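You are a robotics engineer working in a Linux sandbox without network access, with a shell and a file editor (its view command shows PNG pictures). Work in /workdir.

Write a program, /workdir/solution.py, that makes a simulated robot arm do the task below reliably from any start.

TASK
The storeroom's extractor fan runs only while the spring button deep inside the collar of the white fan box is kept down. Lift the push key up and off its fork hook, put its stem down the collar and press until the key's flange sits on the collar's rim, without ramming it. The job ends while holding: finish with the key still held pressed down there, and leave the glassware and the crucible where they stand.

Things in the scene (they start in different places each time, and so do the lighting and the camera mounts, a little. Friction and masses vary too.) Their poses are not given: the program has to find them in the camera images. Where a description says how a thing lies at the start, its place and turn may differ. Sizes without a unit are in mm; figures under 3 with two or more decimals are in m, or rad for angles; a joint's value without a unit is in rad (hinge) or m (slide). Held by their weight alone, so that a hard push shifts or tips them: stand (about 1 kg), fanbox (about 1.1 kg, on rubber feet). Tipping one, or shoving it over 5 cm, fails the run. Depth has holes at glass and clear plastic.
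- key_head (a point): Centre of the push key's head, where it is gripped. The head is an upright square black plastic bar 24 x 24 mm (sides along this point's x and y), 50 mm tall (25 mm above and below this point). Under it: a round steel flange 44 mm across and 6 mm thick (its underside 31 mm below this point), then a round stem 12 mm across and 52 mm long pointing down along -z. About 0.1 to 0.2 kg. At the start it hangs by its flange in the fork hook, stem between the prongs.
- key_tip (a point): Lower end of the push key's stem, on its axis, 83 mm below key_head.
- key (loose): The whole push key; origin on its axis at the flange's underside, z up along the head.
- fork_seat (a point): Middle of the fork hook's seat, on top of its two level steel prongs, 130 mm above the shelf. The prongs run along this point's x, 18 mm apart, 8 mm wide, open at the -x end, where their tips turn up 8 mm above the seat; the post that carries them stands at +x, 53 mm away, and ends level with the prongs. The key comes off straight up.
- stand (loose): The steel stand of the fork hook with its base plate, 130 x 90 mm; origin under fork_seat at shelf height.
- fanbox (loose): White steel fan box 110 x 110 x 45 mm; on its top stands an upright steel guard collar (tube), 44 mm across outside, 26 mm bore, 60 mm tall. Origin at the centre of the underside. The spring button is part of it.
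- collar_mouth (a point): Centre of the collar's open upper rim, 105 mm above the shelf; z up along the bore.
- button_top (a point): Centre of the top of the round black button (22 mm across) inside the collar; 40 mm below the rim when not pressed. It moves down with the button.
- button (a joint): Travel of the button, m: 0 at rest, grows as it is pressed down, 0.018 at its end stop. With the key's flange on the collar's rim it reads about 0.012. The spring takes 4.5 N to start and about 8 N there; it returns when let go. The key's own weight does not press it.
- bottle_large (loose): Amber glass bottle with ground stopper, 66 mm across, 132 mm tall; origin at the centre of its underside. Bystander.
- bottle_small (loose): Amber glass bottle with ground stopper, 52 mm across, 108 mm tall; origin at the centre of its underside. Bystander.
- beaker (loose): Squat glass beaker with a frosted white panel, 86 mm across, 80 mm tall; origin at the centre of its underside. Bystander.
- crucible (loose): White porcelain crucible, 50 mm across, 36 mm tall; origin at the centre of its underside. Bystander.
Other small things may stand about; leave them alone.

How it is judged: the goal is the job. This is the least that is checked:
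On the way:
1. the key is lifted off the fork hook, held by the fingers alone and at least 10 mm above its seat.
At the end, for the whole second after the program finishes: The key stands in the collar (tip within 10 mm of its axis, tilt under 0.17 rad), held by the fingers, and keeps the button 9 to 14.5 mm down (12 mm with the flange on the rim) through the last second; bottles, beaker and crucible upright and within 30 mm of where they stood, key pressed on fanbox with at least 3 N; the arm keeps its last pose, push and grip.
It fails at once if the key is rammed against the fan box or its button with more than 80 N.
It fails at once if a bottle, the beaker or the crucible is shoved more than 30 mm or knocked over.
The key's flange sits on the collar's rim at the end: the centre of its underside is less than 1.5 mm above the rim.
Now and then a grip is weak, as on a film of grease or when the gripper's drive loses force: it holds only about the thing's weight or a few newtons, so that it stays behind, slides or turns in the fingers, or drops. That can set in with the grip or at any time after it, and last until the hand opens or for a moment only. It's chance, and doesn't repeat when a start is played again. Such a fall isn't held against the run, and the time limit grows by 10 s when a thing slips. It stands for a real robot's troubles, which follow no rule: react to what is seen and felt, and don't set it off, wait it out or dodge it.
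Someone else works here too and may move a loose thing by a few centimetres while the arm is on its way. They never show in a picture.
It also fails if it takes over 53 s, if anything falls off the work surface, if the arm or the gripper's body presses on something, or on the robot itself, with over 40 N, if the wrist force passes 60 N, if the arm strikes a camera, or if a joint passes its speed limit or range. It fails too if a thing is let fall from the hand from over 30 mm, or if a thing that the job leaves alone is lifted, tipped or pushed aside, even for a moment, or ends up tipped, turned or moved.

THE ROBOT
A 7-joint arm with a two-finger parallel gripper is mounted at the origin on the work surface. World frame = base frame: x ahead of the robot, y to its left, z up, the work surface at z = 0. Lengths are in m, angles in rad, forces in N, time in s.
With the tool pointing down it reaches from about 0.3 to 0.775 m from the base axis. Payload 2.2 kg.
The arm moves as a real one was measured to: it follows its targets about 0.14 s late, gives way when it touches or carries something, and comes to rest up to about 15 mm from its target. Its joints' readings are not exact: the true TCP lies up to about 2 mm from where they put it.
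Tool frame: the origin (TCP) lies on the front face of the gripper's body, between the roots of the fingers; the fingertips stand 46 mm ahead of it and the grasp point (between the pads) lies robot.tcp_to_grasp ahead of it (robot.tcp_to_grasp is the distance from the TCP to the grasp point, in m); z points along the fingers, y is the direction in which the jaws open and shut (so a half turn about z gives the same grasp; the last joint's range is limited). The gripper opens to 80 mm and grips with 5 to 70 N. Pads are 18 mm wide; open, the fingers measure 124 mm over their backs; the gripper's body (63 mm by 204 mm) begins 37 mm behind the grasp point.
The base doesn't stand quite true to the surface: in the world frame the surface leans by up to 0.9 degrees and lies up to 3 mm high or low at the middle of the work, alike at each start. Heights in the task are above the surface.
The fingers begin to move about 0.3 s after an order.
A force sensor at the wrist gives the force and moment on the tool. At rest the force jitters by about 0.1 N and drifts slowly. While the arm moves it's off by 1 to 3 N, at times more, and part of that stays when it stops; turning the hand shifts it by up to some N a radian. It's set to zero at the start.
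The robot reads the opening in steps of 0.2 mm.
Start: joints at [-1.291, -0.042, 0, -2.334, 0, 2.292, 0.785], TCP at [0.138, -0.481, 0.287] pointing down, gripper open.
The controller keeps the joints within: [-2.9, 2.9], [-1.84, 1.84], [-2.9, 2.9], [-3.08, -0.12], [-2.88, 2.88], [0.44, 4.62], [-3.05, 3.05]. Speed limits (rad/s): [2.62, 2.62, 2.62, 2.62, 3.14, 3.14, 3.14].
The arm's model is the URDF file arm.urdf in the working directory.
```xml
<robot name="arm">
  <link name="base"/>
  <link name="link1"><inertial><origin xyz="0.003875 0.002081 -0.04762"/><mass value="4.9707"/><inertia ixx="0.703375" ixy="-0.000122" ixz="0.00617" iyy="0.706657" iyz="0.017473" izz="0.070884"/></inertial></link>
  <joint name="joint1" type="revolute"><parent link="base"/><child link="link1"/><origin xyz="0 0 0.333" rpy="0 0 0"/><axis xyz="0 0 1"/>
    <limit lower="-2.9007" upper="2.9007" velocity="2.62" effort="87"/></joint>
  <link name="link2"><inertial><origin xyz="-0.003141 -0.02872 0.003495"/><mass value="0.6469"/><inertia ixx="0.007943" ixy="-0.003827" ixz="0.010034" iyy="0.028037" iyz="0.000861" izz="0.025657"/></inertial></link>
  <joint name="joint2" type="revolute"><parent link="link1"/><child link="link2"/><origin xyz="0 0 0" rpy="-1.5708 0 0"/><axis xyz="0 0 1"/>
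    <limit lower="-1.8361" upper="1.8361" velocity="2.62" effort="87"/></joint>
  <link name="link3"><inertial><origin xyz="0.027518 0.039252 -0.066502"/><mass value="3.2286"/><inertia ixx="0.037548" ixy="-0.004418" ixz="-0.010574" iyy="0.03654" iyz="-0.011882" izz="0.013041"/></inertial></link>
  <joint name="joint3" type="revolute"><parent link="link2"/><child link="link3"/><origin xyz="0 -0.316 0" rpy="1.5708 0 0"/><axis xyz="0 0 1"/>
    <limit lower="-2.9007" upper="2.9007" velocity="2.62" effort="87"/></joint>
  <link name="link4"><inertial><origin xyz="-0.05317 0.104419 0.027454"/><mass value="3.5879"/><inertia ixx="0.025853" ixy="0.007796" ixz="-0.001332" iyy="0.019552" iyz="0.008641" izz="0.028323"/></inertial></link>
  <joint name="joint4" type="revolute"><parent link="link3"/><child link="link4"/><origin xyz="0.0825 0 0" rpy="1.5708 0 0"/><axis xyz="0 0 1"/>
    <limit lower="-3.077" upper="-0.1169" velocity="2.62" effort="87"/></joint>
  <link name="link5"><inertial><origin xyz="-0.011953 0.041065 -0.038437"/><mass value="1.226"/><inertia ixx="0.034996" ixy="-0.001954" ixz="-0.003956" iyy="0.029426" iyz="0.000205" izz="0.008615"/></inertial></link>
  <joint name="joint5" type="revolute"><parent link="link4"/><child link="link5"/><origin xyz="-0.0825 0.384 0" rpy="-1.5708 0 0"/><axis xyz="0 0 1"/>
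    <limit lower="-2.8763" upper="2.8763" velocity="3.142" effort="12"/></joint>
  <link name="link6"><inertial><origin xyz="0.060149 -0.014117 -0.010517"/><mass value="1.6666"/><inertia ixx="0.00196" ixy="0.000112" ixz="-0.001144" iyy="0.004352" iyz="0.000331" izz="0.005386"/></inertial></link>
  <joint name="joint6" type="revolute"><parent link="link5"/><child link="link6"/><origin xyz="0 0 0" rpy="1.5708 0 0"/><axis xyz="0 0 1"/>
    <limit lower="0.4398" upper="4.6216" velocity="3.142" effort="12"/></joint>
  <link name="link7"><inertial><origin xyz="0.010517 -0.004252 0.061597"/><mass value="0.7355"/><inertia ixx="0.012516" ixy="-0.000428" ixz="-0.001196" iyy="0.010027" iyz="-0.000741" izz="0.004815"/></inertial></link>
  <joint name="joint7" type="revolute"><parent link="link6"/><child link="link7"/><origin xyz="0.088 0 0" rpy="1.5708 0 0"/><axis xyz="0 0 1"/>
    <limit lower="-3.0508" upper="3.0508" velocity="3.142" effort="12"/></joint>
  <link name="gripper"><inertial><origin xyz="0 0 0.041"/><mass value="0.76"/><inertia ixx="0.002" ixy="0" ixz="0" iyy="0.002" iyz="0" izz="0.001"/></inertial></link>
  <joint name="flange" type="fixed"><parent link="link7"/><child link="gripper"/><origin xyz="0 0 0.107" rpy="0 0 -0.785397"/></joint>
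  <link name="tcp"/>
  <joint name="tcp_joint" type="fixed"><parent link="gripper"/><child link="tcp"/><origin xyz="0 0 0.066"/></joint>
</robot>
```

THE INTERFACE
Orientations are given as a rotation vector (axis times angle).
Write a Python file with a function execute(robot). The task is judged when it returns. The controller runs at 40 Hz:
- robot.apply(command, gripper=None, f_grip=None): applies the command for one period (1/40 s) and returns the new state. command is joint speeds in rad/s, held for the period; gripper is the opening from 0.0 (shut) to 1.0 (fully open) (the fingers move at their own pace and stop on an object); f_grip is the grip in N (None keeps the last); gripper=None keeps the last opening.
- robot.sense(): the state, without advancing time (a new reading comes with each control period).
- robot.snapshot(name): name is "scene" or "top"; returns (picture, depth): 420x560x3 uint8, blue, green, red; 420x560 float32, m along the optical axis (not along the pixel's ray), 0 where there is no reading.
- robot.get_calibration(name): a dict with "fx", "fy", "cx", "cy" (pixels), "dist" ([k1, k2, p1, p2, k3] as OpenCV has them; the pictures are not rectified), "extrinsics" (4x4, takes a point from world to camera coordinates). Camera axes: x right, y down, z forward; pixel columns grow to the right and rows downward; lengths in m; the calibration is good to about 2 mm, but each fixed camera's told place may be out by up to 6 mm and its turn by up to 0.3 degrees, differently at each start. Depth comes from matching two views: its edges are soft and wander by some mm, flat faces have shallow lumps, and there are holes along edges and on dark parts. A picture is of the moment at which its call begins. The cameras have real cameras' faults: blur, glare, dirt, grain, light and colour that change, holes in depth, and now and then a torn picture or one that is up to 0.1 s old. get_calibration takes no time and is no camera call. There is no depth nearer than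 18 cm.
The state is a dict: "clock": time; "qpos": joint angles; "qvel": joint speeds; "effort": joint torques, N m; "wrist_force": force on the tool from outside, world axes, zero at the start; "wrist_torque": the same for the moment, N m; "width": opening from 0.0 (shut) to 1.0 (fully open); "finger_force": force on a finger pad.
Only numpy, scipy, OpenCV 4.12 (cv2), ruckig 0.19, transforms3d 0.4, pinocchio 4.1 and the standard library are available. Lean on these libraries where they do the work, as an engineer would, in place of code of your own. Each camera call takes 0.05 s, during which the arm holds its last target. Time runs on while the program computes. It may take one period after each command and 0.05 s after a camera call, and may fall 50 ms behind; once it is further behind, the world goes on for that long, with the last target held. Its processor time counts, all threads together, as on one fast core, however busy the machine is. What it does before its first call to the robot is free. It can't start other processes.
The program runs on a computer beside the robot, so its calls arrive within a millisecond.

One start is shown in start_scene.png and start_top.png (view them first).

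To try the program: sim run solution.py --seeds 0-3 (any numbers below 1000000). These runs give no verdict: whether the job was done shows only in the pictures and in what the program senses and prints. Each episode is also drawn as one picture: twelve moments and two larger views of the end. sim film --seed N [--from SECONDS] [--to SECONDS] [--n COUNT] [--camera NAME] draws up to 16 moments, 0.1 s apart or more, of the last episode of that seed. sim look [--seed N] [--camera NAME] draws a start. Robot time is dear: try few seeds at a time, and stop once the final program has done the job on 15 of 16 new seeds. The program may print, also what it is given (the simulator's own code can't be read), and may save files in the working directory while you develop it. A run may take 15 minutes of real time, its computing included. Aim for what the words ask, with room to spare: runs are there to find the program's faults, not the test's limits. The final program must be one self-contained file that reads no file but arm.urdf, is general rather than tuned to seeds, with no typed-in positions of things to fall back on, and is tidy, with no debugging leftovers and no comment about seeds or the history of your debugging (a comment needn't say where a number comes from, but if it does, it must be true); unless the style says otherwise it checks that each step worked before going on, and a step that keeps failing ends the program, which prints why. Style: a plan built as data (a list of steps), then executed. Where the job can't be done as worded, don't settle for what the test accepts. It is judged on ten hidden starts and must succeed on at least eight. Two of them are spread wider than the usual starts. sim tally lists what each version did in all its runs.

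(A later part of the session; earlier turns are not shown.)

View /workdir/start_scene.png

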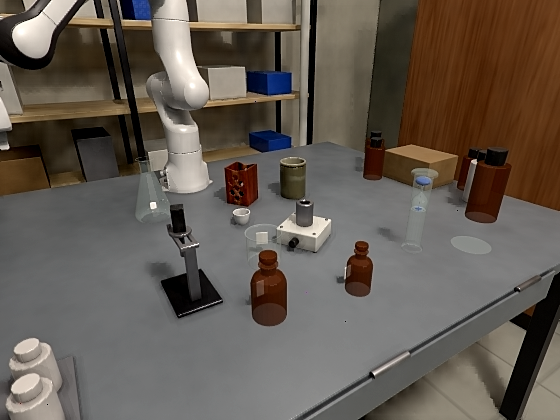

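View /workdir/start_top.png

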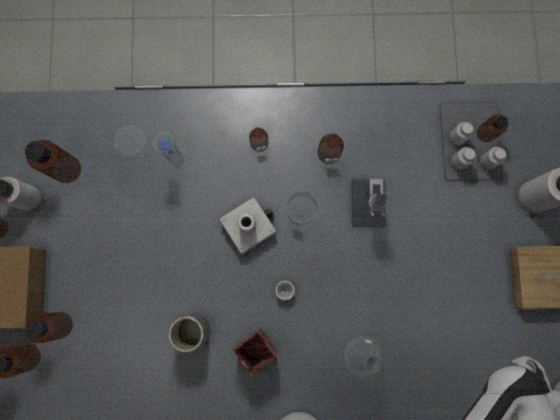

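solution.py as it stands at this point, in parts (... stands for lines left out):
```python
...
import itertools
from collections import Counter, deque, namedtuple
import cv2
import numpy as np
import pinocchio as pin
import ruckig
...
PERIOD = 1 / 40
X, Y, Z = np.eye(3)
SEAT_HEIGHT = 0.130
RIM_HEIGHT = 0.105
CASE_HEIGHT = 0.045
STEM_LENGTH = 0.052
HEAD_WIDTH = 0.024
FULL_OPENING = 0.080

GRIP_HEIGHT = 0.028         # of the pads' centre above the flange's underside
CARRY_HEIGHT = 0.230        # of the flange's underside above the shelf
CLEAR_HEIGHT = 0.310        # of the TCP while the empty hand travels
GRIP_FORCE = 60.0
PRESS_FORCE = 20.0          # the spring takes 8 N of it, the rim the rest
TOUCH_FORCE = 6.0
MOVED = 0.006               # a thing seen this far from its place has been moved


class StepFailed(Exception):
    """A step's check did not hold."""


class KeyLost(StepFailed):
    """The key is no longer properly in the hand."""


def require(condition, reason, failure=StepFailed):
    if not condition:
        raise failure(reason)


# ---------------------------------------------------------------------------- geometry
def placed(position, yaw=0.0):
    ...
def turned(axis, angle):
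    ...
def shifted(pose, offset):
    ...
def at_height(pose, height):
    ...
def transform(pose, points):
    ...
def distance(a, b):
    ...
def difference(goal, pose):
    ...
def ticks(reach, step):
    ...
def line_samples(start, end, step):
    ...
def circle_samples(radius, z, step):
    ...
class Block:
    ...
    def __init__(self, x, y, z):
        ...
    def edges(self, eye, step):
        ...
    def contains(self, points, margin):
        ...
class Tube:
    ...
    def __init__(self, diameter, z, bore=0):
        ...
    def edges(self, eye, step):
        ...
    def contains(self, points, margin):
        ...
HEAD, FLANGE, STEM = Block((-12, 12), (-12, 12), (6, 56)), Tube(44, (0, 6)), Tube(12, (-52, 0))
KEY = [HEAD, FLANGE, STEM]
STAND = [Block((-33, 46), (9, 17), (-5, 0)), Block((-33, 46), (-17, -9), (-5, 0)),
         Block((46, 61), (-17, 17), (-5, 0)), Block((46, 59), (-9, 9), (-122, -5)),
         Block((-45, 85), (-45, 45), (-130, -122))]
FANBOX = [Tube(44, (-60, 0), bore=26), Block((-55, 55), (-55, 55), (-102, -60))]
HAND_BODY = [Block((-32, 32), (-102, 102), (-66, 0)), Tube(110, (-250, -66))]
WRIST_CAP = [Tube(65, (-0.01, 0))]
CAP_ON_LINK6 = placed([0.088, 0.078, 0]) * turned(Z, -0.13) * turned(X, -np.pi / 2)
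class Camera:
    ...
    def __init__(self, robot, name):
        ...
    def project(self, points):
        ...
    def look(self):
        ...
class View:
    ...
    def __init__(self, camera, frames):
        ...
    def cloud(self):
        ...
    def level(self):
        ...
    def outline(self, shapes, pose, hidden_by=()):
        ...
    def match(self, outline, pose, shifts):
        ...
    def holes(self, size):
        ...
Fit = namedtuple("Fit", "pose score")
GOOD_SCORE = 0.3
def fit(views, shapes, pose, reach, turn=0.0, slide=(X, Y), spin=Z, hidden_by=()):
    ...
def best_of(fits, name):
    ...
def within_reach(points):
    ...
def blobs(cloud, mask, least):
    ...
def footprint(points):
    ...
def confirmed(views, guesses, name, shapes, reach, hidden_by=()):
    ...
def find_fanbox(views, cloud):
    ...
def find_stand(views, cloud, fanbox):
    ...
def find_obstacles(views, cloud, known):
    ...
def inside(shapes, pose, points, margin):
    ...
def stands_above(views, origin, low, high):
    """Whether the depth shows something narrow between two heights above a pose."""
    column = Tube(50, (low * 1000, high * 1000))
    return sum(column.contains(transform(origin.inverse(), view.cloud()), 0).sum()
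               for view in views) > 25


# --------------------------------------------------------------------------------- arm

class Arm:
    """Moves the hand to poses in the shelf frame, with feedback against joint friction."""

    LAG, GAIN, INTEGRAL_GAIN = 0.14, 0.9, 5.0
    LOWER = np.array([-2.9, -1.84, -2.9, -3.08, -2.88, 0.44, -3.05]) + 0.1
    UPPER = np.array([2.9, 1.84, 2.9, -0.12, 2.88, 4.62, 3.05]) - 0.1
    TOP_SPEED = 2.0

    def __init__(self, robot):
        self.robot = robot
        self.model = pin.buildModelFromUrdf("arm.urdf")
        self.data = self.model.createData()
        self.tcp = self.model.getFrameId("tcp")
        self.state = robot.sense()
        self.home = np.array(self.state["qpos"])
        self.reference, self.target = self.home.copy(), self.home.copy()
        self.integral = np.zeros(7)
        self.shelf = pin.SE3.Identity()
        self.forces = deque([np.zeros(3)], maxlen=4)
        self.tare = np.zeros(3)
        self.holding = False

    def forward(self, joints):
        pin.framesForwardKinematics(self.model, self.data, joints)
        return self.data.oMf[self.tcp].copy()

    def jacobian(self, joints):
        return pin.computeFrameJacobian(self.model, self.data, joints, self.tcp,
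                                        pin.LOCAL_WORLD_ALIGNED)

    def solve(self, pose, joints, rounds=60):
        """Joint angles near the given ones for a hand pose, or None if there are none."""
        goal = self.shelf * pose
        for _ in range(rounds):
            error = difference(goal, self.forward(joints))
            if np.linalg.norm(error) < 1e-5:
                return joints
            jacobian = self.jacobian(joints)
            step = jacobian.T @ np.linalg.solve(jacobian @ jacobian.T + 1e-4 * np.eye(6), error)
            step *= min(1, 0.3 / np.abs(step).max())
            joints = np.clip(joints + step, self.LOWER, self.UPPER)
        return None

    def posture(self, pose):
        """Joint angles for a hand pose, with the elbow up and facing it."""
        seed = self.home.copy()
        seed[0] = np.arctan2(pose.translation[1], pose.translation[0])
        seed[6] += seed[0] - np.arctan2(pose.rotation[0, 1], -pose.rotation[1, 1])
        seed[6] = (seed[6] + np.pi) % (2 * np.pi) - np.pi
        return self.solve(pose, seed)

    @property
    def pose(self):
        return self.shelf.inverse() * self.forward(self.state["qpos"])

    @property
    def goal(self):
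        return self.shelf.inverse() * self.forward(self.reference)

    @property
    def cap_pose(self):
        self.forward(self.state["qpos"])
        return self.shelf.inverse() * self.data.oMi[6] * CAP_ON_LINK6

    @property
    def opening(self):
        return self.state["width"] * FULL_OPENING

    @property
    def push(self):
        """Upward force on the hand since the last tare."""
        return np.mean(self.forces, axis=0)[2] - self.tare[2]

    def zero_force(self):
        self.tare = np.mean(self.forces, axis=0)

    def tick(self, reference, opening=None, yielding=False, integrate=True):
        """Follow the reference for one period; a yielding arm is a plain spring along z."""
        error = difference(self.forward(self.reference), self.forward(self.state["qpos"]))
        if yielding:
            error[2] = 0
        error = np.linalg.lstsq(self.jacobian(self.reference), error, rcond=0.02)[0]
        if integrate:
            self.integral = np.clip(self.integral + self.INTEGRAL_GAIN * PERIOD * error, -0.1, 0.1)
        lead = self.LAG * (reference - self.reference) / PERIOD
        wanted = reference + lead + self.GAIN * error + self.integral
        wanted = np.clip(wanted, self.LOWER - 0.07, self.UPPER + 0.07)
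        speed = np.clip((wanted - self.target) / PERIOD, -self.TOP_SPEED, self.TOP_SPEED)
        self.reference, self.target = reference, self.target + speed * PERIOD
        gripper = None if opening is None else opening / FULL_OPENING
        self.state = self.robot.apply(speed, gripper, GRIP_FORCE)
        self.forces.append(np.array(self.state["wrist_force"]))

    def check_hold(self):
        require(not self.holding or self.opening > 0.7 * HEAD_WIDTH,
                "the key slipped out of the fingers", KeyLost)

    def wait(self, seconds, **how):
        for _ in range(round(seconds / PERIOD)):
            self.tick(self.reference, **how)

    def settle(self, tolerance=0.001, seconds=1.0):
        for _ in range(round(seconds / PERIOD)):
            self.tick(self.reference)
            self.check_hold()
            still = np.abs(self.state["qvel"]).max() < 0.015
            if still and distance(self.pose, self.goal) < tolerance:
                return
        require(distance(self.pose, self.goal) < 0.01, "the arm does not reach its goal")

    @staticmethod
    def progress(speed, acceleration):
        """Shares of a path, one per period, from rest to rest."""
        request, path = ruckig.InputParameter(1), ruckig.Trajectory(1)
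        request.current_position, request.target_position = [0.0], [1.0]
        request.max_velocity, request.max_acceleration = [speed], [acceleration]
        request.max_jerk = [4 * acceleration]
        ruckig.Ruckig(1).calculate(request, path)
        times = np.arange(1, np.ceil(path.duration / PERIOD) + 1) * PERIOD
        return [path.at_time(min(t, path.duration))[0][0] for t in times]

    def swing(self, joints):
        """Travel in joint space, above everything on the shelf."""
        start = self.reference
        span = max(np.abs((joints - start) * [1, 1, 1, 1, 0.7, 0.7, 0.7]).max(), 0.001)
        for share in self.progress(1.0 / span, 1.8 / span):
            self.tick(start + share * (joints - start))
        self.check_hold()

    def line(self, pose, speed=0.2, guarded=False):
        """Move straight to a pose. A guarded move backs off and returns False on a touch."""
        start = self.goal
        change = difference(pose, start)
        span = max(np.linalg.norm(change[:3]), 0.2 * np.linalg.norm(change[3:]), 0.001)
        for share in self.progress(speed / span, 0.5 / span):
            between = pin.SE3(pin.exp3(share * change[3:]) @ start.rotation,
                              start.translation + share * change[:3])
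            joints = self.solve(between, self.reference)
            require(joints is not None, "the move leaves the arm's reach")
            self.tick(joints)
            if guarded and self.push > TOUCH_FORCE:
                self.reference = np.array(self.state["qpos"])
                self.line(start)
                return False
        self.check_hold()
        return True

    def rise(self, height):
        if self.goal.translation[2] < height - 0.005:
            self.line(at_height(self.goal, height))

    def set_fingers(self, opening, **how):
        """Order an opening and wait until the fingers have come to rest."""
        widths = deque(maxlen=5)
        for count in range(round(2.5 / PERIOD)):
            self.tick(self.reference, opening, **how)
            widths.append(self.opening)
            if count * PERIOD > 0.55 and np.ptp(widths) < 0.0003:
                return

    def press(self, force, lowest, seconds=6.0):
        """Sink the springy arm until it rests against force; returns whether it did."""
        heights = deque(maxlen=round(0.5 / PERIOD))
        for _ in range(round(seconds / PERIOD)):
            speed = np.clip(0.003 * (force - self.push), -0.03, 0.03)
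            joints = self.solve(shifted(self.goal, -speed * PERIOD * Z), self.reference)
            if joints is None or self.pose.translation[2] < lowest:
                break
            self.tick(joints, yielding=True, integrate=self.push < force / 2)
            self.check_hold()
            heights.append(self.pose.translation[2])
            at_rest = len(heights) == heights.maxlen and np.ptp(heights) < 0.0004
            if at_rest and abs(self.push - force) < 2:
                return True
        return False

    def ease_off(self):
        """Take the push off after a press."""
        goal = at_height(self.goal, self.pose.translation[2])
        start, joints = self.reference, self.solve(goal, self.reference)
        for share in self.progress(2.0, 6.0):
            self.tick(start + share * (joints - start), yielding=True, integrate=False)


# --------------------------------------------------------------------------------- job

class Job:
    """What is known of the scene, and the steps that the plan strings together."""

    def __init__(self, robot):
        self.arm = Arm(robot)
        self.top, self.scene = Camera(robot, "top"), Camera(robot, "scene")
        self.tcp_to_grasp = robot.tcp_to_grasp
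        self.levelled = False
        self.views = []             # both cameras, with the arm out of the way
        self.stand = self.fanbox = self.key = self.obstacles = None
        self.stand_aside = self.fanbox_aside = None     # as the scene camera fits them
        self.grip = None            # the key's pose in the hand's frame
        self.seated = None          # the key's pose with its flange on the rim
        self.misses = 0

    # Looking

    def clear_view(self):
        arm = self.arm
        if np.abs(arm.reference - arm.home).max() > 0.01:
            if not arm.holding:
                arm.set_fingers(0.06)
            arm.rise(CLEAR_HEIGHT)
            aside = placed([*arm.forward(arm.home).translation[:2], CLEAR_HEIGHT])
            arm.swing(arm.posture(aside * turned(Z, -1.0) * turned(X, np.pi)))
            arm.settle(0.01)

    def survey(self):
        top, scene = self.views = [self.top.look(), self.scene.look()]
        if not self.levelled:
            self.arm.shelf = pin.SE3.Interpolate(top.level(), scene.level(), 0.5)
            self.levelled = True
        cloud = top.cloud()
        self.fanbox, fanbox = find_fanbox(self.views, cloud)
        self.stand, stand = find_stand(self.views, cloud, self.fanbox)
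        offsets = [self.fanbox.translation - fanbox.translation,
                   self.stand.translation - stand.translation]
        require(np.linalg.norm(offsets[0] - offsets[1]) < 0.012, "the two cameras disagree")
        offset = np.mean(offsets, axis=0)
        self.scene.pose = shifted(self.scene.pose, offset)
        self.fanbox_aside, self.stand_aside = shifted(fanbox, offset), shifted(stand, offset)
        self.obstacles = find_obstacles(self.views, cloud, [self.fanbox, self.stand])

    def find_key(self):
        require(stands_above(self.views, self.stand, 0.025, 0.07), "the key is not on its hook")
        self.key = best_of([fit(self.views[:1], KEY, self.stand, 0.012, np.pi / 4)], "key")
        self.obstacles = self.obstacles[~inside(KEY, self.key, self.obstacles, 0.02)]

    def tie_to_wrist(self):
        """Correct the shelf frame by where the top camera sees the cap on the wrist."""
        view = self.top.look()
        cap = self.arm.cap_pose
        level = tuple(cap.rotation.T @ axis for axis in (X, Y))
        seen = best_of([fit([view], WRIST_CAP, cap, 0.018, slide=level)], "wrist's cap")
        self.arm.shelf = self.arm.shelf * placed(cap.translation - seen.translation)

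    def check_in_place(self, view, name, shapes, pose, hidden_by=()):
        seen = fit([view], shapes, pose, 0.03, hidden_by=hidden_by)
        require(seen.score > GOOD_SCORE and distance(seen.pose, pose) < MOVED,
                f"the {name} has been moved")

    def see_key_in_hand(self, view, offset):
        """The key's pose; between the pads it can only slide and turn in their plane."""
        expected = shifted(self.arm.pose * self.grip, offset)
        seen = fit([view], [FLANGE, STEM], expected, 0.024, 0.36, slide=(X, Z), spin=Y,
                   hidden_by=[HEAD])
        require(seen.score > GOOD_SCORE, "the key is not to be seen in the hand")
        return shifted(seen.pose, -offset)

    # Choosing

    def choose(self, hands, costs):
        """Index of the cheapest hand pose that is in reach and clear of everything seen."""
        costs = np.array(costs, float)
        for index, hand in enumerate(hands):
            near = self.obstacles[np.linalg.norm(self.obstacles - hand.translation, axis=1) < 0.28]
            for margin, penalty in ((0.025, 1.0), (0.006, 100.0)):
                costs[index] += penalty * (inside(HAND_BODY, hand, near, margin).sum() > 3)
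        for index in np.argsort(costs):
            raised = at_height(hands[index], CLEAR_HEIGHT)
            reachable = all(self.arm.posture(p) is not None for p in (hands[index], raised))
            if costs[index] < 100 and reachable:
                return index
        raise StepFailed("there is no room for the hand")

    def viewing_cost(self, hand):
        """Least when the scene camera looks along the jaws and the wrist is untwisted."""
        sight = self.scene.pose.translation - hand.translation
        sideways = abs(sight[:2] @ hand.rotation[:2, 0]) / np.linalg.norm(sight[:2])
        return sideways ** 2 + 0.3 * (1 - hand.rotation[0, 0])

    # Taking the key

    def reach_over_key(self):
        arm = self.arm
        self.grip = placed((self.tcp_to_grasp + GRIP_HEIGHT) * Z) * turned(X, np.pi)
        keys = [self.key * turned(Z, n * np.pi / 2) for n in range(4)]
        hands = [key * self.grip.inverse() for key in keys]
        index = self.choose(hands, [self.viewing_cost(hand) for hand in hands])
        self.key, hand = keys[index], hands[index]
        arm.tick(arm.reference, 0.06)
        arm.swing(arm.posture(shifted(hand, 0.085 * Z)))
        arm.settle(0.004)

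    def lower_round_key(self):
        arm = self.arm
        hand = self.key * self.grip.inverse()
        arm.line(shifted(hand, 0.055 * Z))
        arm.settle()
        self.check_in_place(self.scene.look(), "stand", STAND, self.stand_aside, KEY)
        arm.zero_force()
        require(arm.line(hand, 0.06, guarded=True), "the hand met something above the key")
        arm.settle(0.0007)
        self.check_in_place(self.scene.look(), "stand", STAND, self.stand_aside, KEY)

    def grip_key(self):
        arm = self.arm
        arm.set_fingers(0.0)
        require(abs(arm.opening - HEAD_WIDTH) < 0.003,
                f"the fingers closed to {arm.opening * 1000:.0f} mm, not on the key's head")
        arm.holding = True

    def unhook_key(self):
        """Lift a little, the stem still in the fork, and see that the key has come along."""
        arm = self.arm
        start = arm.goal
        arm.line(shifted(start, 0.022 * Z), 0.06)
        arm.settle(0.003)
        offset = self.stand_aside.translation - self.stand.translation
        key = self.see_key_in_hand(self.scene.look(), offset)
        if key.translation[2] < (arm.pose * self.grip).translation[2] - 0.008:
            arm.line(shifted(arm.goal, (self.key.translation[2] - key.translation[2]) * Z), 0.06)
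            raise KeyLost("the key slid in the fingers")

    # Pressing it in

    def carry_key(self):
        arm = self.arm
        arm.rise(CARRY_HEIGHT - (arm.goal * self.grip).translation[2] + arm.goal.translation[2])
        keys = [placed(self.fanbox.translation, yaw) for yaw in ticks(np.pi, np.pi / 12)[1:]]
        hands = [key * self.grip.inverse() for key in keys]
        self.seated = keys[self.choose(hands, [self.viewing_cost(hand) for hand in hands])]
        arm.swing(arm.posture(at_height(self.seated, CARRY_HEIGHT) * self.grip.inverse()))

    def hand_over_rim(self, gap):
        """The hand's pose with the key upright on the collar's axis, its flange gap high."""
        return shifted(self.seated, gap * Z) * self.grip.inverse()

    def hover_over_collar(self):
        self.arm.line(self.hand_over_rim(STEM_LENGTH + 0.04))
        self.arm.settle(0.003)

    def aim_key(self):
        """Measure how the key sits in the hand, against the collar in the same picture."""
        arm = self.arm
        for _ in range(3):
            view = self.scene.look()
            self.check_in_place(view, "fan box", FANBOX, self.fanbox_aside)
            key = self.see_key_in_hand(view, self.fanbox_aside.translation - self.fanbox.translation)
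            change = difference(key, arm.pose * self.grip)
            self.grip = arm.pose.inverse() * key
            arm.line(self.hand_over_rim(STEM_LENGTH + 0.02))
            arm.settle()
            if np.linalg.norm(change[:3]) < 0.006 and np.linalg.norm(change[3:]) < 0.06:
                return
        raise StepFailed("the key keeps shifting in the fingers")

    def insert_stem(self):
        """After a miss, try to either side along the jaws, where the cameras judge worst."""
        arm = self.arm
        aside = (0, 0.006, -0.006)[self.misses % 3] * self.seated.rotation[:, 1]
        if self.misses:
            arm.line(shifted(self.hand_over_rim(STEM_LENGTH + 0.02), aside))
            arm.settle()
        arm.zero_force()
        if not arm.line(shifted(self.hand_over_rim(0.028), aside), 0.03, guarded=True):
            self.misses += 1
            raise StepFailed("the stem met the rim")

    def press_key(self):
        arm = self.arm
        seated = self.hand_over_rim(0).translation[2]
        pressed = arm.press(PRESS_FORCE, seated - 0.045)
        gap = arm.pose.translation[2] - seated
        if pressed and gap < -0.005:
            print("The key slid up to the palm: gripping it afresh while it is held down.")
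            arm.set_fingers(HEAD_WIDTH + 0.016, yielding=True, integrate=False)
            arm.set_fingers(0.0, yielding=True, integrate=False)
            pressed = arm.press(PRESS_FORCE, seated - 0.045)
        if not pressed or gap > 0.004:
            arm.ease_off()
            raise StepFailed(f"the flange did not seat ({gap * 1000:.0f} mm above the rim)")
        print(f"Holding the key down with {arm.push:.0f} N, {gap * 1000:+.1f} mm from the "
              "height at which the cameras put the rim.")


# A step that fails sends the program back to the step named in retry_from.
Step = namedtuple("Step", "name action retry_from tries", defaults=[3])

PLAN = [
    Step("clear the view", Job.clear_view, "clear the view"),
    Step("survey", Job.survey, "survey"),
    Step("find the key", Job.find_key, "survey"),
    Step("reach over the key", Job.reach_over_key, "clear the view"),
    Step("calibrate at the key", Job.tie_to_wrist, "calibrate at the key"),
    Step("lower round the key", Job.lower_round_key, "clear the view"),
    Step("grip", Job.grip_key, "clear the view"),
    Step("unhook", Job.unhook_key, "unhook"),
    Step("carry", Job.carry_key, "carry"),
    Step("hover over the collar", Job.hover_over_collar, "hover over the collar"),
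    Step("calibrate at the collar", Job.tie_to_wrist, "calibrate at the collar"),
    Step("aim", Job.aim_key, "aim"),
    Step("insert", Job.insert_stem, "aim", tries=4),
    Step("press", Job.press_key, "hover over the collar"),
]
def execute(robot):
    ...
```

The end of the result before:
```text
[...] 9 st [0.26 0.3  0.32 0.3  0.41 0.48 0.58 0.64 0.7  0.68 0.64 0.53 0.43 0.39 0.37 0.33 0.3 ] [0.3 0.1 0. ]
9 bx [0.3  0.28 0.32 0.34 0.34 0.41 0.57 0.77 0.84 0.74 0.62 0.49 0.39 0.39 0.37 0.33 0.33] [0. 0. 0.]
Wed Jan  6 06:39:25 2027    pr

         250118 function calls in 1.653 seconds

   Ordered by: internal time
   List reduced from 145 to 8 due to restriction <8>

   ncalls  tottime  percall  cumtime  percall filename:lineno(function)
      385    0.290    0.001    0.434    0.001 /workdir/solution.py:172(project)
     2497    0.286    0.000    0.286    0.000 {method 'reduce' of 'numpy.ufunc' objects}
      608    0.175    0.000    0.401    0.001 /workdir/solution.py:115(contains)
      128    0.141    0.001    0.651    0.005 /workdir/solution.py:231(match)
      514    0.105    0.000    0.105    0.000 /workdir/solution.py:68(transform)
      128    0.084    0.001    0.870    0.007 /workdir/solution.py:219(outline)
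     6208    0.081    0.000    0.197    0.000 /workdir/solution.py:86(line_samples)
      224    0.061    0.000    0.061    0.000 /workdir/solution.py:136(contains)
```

```bash
cd /workdir; cat > ed.py <<'E'
s=open('solution.py').read()
def rep(a,b):
    global s
    assert s.count(a)==1,(s.count(a),a)
    s=s.replace(a,b);open('solution.py','w').write(s)
def cut(a,b,new):
    global s
    i=s.index(a);j=s.index(b,i) if b else len(s);s=s[:i]+new+s[j:];open('solution.py','w').write(s)
E
python3 - <<'E'
from ed import *
cut("class KeyLost","def require",'''class SceneChanged(StepFailed):
    """Something is no longer where the survey found it."""


class KeyLost(SceneChanged):
    """The key is no longer properly in the hand."""


''')
cut("        require(seen.score > GOOD_SCORE and distance","    def see_key",'''        there = view.match(view.outline(shapes, pose, hidden_by), pose, np.zeros((1, 3)))[0]
        elsewhere = distance(seen.pose, pose) > MOVED and seen.score > there + 0.06
        require(there > GOOD_SCORE and not elsewhere, f"the {name} has been moved", SceneChanged)

''')
rep("MOVED = 0.006 ","MOVED = 0.004 ")
rep("< 0.012, \"the two","< 0.015, \"the two")
cut("# A step that fails",None,'''# A failed step sends the program back to the step named in retry_from, or to the first
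# one if the scene has changed. Fetching steps are passed over while the key is held.
Step = namedtuple("Step", "name action retry_from fetching tries", defaults=[False, 4])

PLAN = [
    Step("clear the view", Job.clear_view, "clear the view"),
    Step("survey", Job.survey, "survey"),
    Step("find the key", Job.find_key, "survey", fetching=True),
    Step("reach over the key", Job.reach_over_key, "clear the view", fetching=True),
    Step("calibrate at the key", Job.tie_to_wrist, "calibrate at the key", fetching=True),
    Step("lower round the key", Job.lower_round_key, "clear the view", fetching=True),
    Step("grip", Job.grip_key, "clear the view", fetching=True),
    Step("unhook", Job.unhook_key, "unhook"),
    Step("carry", Job.carry_key, "carry"),
    Step("hover over the collar", Job.hover_over_collar, "hover over the collar"),
    Step("calibrate at the collar", Job.tie_to_wrist, "calibrate at the collar"),
    Step("aim", Job.aim_key, "aim"),
    Step("insert", Job.insert_stem, "aim"),
    Step("press", Job.press_key, "hover over the collar"),
]


def execute(robot):
    job = Job(robot)
    names = [step.name for step in PLAN]
    failures = Counter()
    index = 0
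    while index < len(PLAN):
        step = PLAN[index]
        try:
            if not (step.fetching and job.arm.holding):
                step.action(job)
            index += 1
        except StepFailed as failure:
            print(f"{robot.sense()['clock']:.1f} s, {step.name}: {failure}")
            failures[step.name] += 1
            if failures[step.name] >= step.tries:
                print(f"Stopping: '{step.name}' failed {step.tries} times.")
                return
            if isinstance(failure, KeyLost):
                job.arm.holding = False
            index = 0 if isinstance(failure, SceneChanged) else names.index(step.retry_from)
''')
rep('''Step("unhook", Job.unhook_key, "unhook"),''','''Step("unhook", Job.unhook_key, "unhook", fetching=True),''')
rep('''not on the key's head")
        arm.holding = True
''','''not on the key's head")
''')
rep('''            raise KeyLost("the key slid in the fingers")
''','''            raise KeyLost("the key slid in the fingers")
        arm.holding = True
''')
rep('''Job.unhook_key, "unhook",''','''Job.unhook_key, "clear the view",''')
E
cat > wrap.py <<'E'

# ---- development wrapper
import pickle, os, time
np.set_printoptions(suppress=True, precision=1, linewidth=200)
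LOG=[];SHOTS=[];TILES=[];CTX={}
_fit=fit
def fit(views,shapes,pose,reach,*a,**k):
    r=_fit(views,shapes,pose,reach,*a,**k)
    if CTX.get('step') not in('survey',):
        d=difference(r.pose,pose);Rm=pose.rotation.T
        print(f"      fit {views[0].camera.name} n={len(shapes)} score {r.score:.2f} d {d[:3]*1e3} local {Rm@d[:3]*1e3} rot {np.degrees(Rm@d[3:])}") if VERBOSE else 0
        CTX.setdefault('fits',[]).append((views,shapes,r,k.get('hidden_by',()),CTX.get('step')))
    return r
class Spy:
    def __init__(s,r):s.r=r;s.tcp_to_grasp=r.tcp_to_grasp
    def sense(s):return s.r.sense()
    def get_calibration(s,n):return s.r.get_calibration(n)
    def snapshot(s,n):return s.r.snapshot(n)
    def apply(s,c,g=None,f=None):
        if INJECT:g,f=INJECT(s,g,f)
        st=s.r.apply(c,g,f);a=CTX['job'].arm
        LOG.append(np.r_[st['clock'],a.pose.translation,a.goal.translation,st['wrist_force'],st['width']*80,st['finger_force'],st['wrist_torque']]);return st
def _w(st):
    def act(job):
        CTX['job']=job;CTX['step']=st.name;CTX['t0']=job.arm.robot.sense()['clock'];st.action(job);a=job.arm;s=a.robot.sense()
        if st.name=='survey':SHOTS.append([(v.grey.astype(np.uint8),v.depth,v.camera.pose.homogeneous) for v in job.views]);print('  stand',job.stand.translation*1e3,'box',job.fanbox.translation*1e3)
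        if VERBOSE:print(f"  {s['clock']:5.1f} {st.name:24s} p {a.pose.translation*1e3} e {(a.pose.translation-a.goal.translation)*1e3} F {s['wrist_force']} w {a.opening*1e3:.1f} ff {s['finger_force']:.0f}")
        if HOOK:HOOK(st.name,job)
    return st._replace(action=act)
PLAN=[_w(s) for s in PLAN]
_ex=execute
def execute(robot):
    try:_ex(Spy(robot))
    finally:
        job=CTX['job'];tend=robot.sense()['clock']
        for i in range(40):s=robot.apply(np.zeros(7))
        job.arm.state=s
        tag='%d_%d'%tuple(np.round(robot.get_calibration('top')['extrinsics'][:2,3]*1e4))
        v=job.scene.look();r=_fit([v],[FLANGE,HEAD],pin.SE3((job.arm.pose*job.grip).rotation,job.fanbox_aside.translation),.009,slide=(X,Z),spin=Y)
        print(f"END {tag} t={tend:.1f} push 1s later {s['wrist_force']-job.arm.tare} w {s['width']*80:.1f} ff {s['finger_force']:.0f} flange-rim by camera {(r.pose.translation-job.fanbox_aside.translation)*1e3}")
        CTX['fits'].append(([v],[FLANGE],r,[HEAD],'END'))
        for views,shapes,r,h,name in CTX['fits']:
          for v in views:
            u,w=v.camera.project(r.pose.translation[None])[0].astype(int);a=cv2.getRectSubPix(v.grey,(80,80),(u-.5,w-.5));a=(255*(a/np.percentile(a,99.5)).clip(0,1)**.7).astype(np.uint8)
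            a=cv2.cvtColor(cv2.resize(a,None,fx=4,fy=4,interpolation=cv2.INTER_CUBIC),8)
            for q in v.camera.project(transform(r.pose,v.outline(shapes,r.pose,h)[0])):
                x,y=np.round((q-[u-40,w-40]+.5)*4-.5).astype(int)
                if 0<=x<319 and 0<=y<319:a[y:y+2,x:x+2]=(0,0,255)
            cv2.putText(a,f'{name} {r.score:.2f}',(3,14),0,.5,(0,255,0));TILES.append(a)
        T=TILES[-30:];T+=[T[0]*0]*(-len(T)%5);cv2.imwrite(f'pics/fits_{tag}.png',np.vstack([np.hstack(T[i:i+5]) for i in range(0,len(T),5)]))
        pickle.dump(dict(log=np.array(LOG),shots=SHOTS,cal={n:robot.get_calibration(n) for n in('top','scene')}),open(f'data/r_{tag}.pkl','wb'))
VERBOSE=True;INJECT=None;HOOK=None
E
cat > x_cap.py <<'E'
_vc=Job.viewing_cost
Job.viewing_cost=lambda s,h:(_vc(s,h) if s.arm.holding else -h.rotation[:2,0]@h.translation[:2])
def HOOK(name,job):
    if name!='unhook':return
    a=job.arm;print('   grasp yaw-q1',round(np.arctan2(a.pose.rotation[1,0],a.pose.rotation[0,0])-a.state['qpos'][0],2),'q1',round(a.state['qpos'][0],2));a.rise(.30);p=a.goal.translation;s=job.scene.pose.translation-p;y=np.arctan2(s[1],s[0])
    for yaw in(y-np.pi/2,y+np.pi/2):
        a.swing(a.posture(placed(p,yaw)*turned(X,np.pi)));a.settle();job.see_key_in_hand(job.scene.look(),job.stand_aside.translation-job.stand.translation)
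E
cat solution.py wrap.py x_cap.py > dev.py; sim run dev.py --seeds 0-2
```

```text
seed 0: stopped at 15.14 s: the program stopped with an error, or used up its computing time (15.14 s, 3.32 s of it while the program computed)
  peaks (forces smoothed over 0.04 s; joint_speed as a share of its limit): {'wrist_N': 3.54, 'joint_speed': 0.39}
  printed:
    Traceback (most recent call last):
      File "/workdir/dev.py", line 826, in execute
        try:_ex(Spy(robot))
            ~~~^^^^^^^^^^^^
      File "/workdir/dev.py", line 783, in execute
        step.action(job)
        ~~~~~~~~~~~^^^^^
      File "/workdir/dev.py", line 821, in act
        if HOOK:HOOK(st.name,job)
                ~~~~^^^^^^^^^^^^^
      File "/workdir/dev.py", line 852, in HOOK
        a.swing(a.posture(placed(p,yaw)*turned(X,np.pi)));a.settle();job.see_key_in_hand(job.scene.look(),job.stand_aside.translation-job.stand.translation)
        ~~~~~~~^^^^^^^^^^^^^^^^^^^^^^^^^^^^^^^^^^^^^^^^^^
      File "/workdir/dev.py", line 493, in swing
        span = max(np.abs((joints - start) * [1, 1, 1, 1, 0.7, 0.7, 0.7]).max(), 0.001)
                           ~~~~~~~^~~~~~~
    TypeError: unsupported operand type(s) for -: 'NoneType' and 'float'
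        0.1 clear the view           p [ 138.1 -480.6  287.1] e [0. 0. 0.] F [-0.  -0.1  0. ] w 80.0 ff 0
      stand [556.1 133.  130. ] box [664.3 -52.4 105. ]
        3.5 survey                   p [ 136.6 -477.9  280.6] e [0. 0. 0.] F [ 0.2  0.  -0.2] w 80.0 ff 0
          fit top n=3 score 0.36 d [-0.2  0.4  0. ] local [-0.4  0.2  0. ] rot [ 0.   0.  18.3]
        3.6 find the key             p [ 136.6 -477.9  280.6] e [0. 0. 0.] F [0.  0.1 0. ] w 80.0 ff 0
        6.4 reach over the key       p [555.9 132.1 280.5] e [ 0.1 -1.4  0.1] F [-5.7 -1.4 -0.2] w 60.0 ff 0
          fit top n=1 score 0.82 d [5. 0. 0.] local [ 4.8 -1.1  0.6] rot [-0.  0.  0.]
        6.6 calibrate at the key     p [560.9 132.1 280.5] e [ 0.1 -1.4  0.1] F [-5.5 -1.7 -0. ] w 60.0 ff 0
          fit scene n=5 score 0.77 d [-0.4  0.7  0. ] local [-0.7  0.3  0. ] rot [ 0.  0. -0.]
          fit scene n=5 score 0.74 d [-0.2 -0.3  0. ] local [-0.  -0.3  0. ] rot [ 0.  0. -0.]
       10.7 lower round the key      p [556.8 133.7 195. ] e [ 0.9  0.3 -0.4] F [-5.5 -1.7  0.1] w 60.0 ff 0
       11.5 grip                     p [556.2 133.6 195.4] e [0.3 0.2 0. ] F [-5.6 -1.8 -0.2] w 23.6 ff 59
          fit scene n=2 score 0.61 d [-19.    5.5  -0.3] local [-19.8   0.   -0.4] rot [-0.  15.3  0. ]
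       12.9 unhook                   p [554.4 133.6 218.3] e [-1.5  0.1  0.9] F [-5.4 -1.6 -1.5] w 23.6 ff 59
       grasp yaw-q1 -0.51 q1 0.23
    END 318_6151 t=14.0 push 1s later [ 0.1 -0.1 -1.5] w 23.6 ff 59 flange-rim by camera [-2.2  0.7 -8.3]
seed 1: ran (30.59 s, 2.69 s of it while the program computed)
  peaks (forces smoothed over 0.04 s; joint_speed as a share of its limit): {'wrist_N': 16.75, 'joint_speed': 0.47}
  printed:
        0.1 clear the view           p [ 138.1 -480.6  287.1] e [0. 0. 0.] F [ 0.1 -0.1  0. ] w 80.0 ff 0
      stand [528.  -96.4 130. ] box [531.8 244.8 105. ]
        2.7 survey                   p [ 137.2 -477.3  285.4] e [0. 0. 0.] F [-0.1  0.1 -0.1] w 80.0 ff 0
          fit top n=3 score 0.49 d [0.7 0.1 0. ] local [ 0.7 -0.3  0. ] rot [ 0.   0.  -3.1]
        2.8 find the key             p [ 137.2 -477.3  285.4] e [0. 0. 0.] F [ 0.1 -0.1  0. ] w 80.0 ff 0
        5.2 reach over the key       p [528.2 -97.7 280.4] e [-0.5 -1.4  0. ] F [0.2 6.2 0.3] w 60.0 ff 0
          fit top n=1 score 1.07 d [-7.  10.3  0. ] local [-8.8  8.7 -1.2] rot [ 0.  0. -0.]
        5.3 calibrate at the key     p [521.2 -87.4 280.4] e [-0.5 -1.4  0. ] F [0.1 6.1 0.4] w 60.0 ff 0
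          fit scene n=5 score 0.74 d [0. 0. 0.] local [0. 0. 0.] rot [ 0.  0. -0.]
          fit scene n=5 score 0.73 d [ 1.4 -0.3  0. ] local [ 1. -1.  0.] rot [ 0.  0. -0.]
        9.8 lower round the key      p [530.2 -96.6 195.1] e [ 1.5 -0.3 -0.3] F [0.4 6.2 0.2] w 60.0 ff 0
       10.6 grip                     p [528.8 -96.3 195.3] e [ 0.1  0.  -0.1] F [ 0.5  6.2 -0.2] w 24.4 ff 57
          fit scene n=2 score 0.52 d [-0.3 -0.2  0. ] local [-0.3 -0.   0. ] rot [ 0.  0. -0.]
       12.0 unhook                   p [527.3 -95.4 218.7] e [-1.4  0.8  1.3] F [ 0.4  5.7 -1.8] w 24.4 ff 57
       grasp yaw-q1 0.69 q1 -0.19
          fit scene n=2 score 0.98 d [-0.   0.  -1.3] local [-0.   0.  -1.3] rot [-0.   0.8 -0. ]
          fit scene n=2 score 1.03 d [-0.1 -0.3 -1.3] local [-0.3  0.  -1.3] rot [ 0.  -0.8  0. ]
       20.5 carry                    p [533.7 237.6 295.3] e [ 1.9 -7.1 -0.1] F [-0.3  6.5 -1.6] w 24.4 ff 57
       21.8 hover over the collar    p [532.6 244.9 261.9] e [ 0.8  0.2 -0.5] F [-0.5  6.9 -1.6] w 24.4 ff 57
          fit top n=1 score 1.06 d [ 0. -5.  0.] local [-1.9 -4.6 -0.2] rot [0. 0. 0.]
       22.0 calibrate at the collar  p [532.6 239.9 261.9] e [ 0.8  0.2 -0.5] F [-0.7  7.  -1.8] w 24.4 ff 57
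          fit scene n=2 score 0.72 d [ 0.3 -0.2  0. ] local [-0.3  0.   0. ] rot [ 0.  0. -0.]
          fit scene n=2 score 0.84 d [1.6 1.6 0.7] local [ 2.3 -0.   0.7] rot [0. 0. 0.]
       23.8 aim                      p [530.8 243.7 241. ] e [ 0.7  0.6 -0.7] F [-0.7  6.7 -1.7] w 24.4 ff 57
       25.5 insert                   p [530.5 242.7 196.4] e [ 0.4 -0.4 -1.3] F [-0.8  6.6 -2.3] w 24.4 ff 57
    Holding the key down with 18 N, -0.7 mm from the height at which the cameras put the rim.
       28.1 press                    p [530.8 243.5 169. ] e [ 0.7  0.4 32.1] F [-3.9  4.7 16.3] w 24.4 ff 57
    END 557_6105 t=28.1 push 1s later [-3.4 -2.  18.1] w 24.4 ff 57 flange-rim by camera [ 0.3  0.3 -9. ]
seed 2: stopped at 14.04 s: the program stopped with an error, or used up its computing time (14.04 s, 2.09 s of it while the program computed)
  peaks (forces smoothed over 0.04 s; joint_speed as a share of its limit): {'wrist_N': 2.82, 'joint_speed': 0.39}
  printed:
    Traceback (most recent call last):
      File "/workdir/dev.py", line 826, in execute
        try:_ex(Spy(robot))
            ~~~^^^^^^^^^^^^
      File "/workdir/dev.py", line 783, in execute
        step.action(job)
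        ~~~~~~~~~~~^^^^^
      File "/workdir/dev.py", line 821, in act
        if HOOK:HOOK(st.name,job)
                ~~~~^^^^^^^^^^^^^
      File "/workdir/dev.py", line 852, in HOOK
        a.swing(a.posture(placed(p,yaw)*turned(X,np.pi)));a.settle();job.see_key_in_hand(job.scene.look(),job.stand_aside.translation-job.stand.translation)
        ~~~~~~~^^^^^^^^^^^^^^^^^^^^^^^^^^^^^^^^^^^^^^^^^^
      File "/workdir/dev.py", line 493, in swing
        span = max(np.abs((joints - start) * [1, 1, 1, 1, 0.7, 0.7, 0.7]).max(), 0.001)
                           ~~~~~~~^~~~~~~
    TypeError: unsupported operand type(s) for -: 'NoneType' and 'float'
        0.4 clear the view           p [ 138.1 -480.6  287.1] e [0. 0. 0.] F [-0.2 -0.1  0.1] w 80.0 ff 0
      stand [542.5 158.4 130. ] box [571.5 -88.4 105. ]
        2.0 survey                   p [ 137.8 -477.7  285. ] e [0. 0. 0.] F [-0.   0.1 -0. ] w 80.0 ff 0
          fit top n=3 score 0.38 d [-0.2 -0.3  0. ] local [-0.  -0.3  0. ] rot [ 0.   0.  -3.8]
        2.1 find the key             p [ 137.8 -477.7  285. ] e [0. 0. 0.] F [-0.  -0.1  0.2] w 80.0 ff 0
        5.0 reach over the key       p [542.5 156.5 280.5] e [ 0.2 -1.6  0.1] F [-1.9  2.1 -0.7] w 60.0 ff 0
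          fit top n=1 score 0.97 d [ 5.3 -0.7  0. ] local [ 4.9 -2.   0.6] rot [-0.  0.  0.]
        5.2 calibrate at the key     p [547.9 155.9 280.5] e [ 0.2 -1.6  0.1] F [-1.7  1.7 -0.1] w 60.0 ff 0
          fit scene n=5 score 0.86 d [-0.3  0.2  0. ] local [-0.3  0.   0. ] rot [ 0.  0. -0.]
          fit scene n=5 score 0.86 d [-0.3  0.2  0. ] local [-0.3  0.   0. ] rot [ 0.  0. -0.]
        9.6 lower round the key      p [543.6 158.5 195.1] e [ 1.3  0.4 -0.3] F [-1.5  1.9 -0. ] w 60.0 ff 0
       10.4 grip                     p [542.5 158.2 195.3] e [ 0.1  0.1 -0.1] F [-1.4  2.  -0.2] w 23.4 ff 60
          fit scene n=2 score 0.51 d [-4.4 -7.1  3.2] local [-8.3  0.   3.1] rot [ -0.  -10.7   0. ]
       11.8 unhook                   p [540.7 158.1 218.8] e [-1.7 -0.   1.4] F [-1.6  2.1 -1. ] w 23.4 ff 60
       grasp yaw-q1 0.73 q1 0.28
    END 181_6196 t=12.9 push 1s later [-0.1 -0.2 -0.9] w 23.4 ff 60 flange-rim by camera [-0.  0. -7.]
seed 0 drawn, picture: /workdir/pics/film_16_0.png
seed 1 drawn, picture: /workdir/pics/film_16_1.png
seed 2 drawn, picture: /workdir/pics/film_16_2.png
3 run
```

View /workdir/pics/fits_557_6105.png

View /workdir/pics/fits_318_6151.png

View /workdir/pics/film_16_1.png

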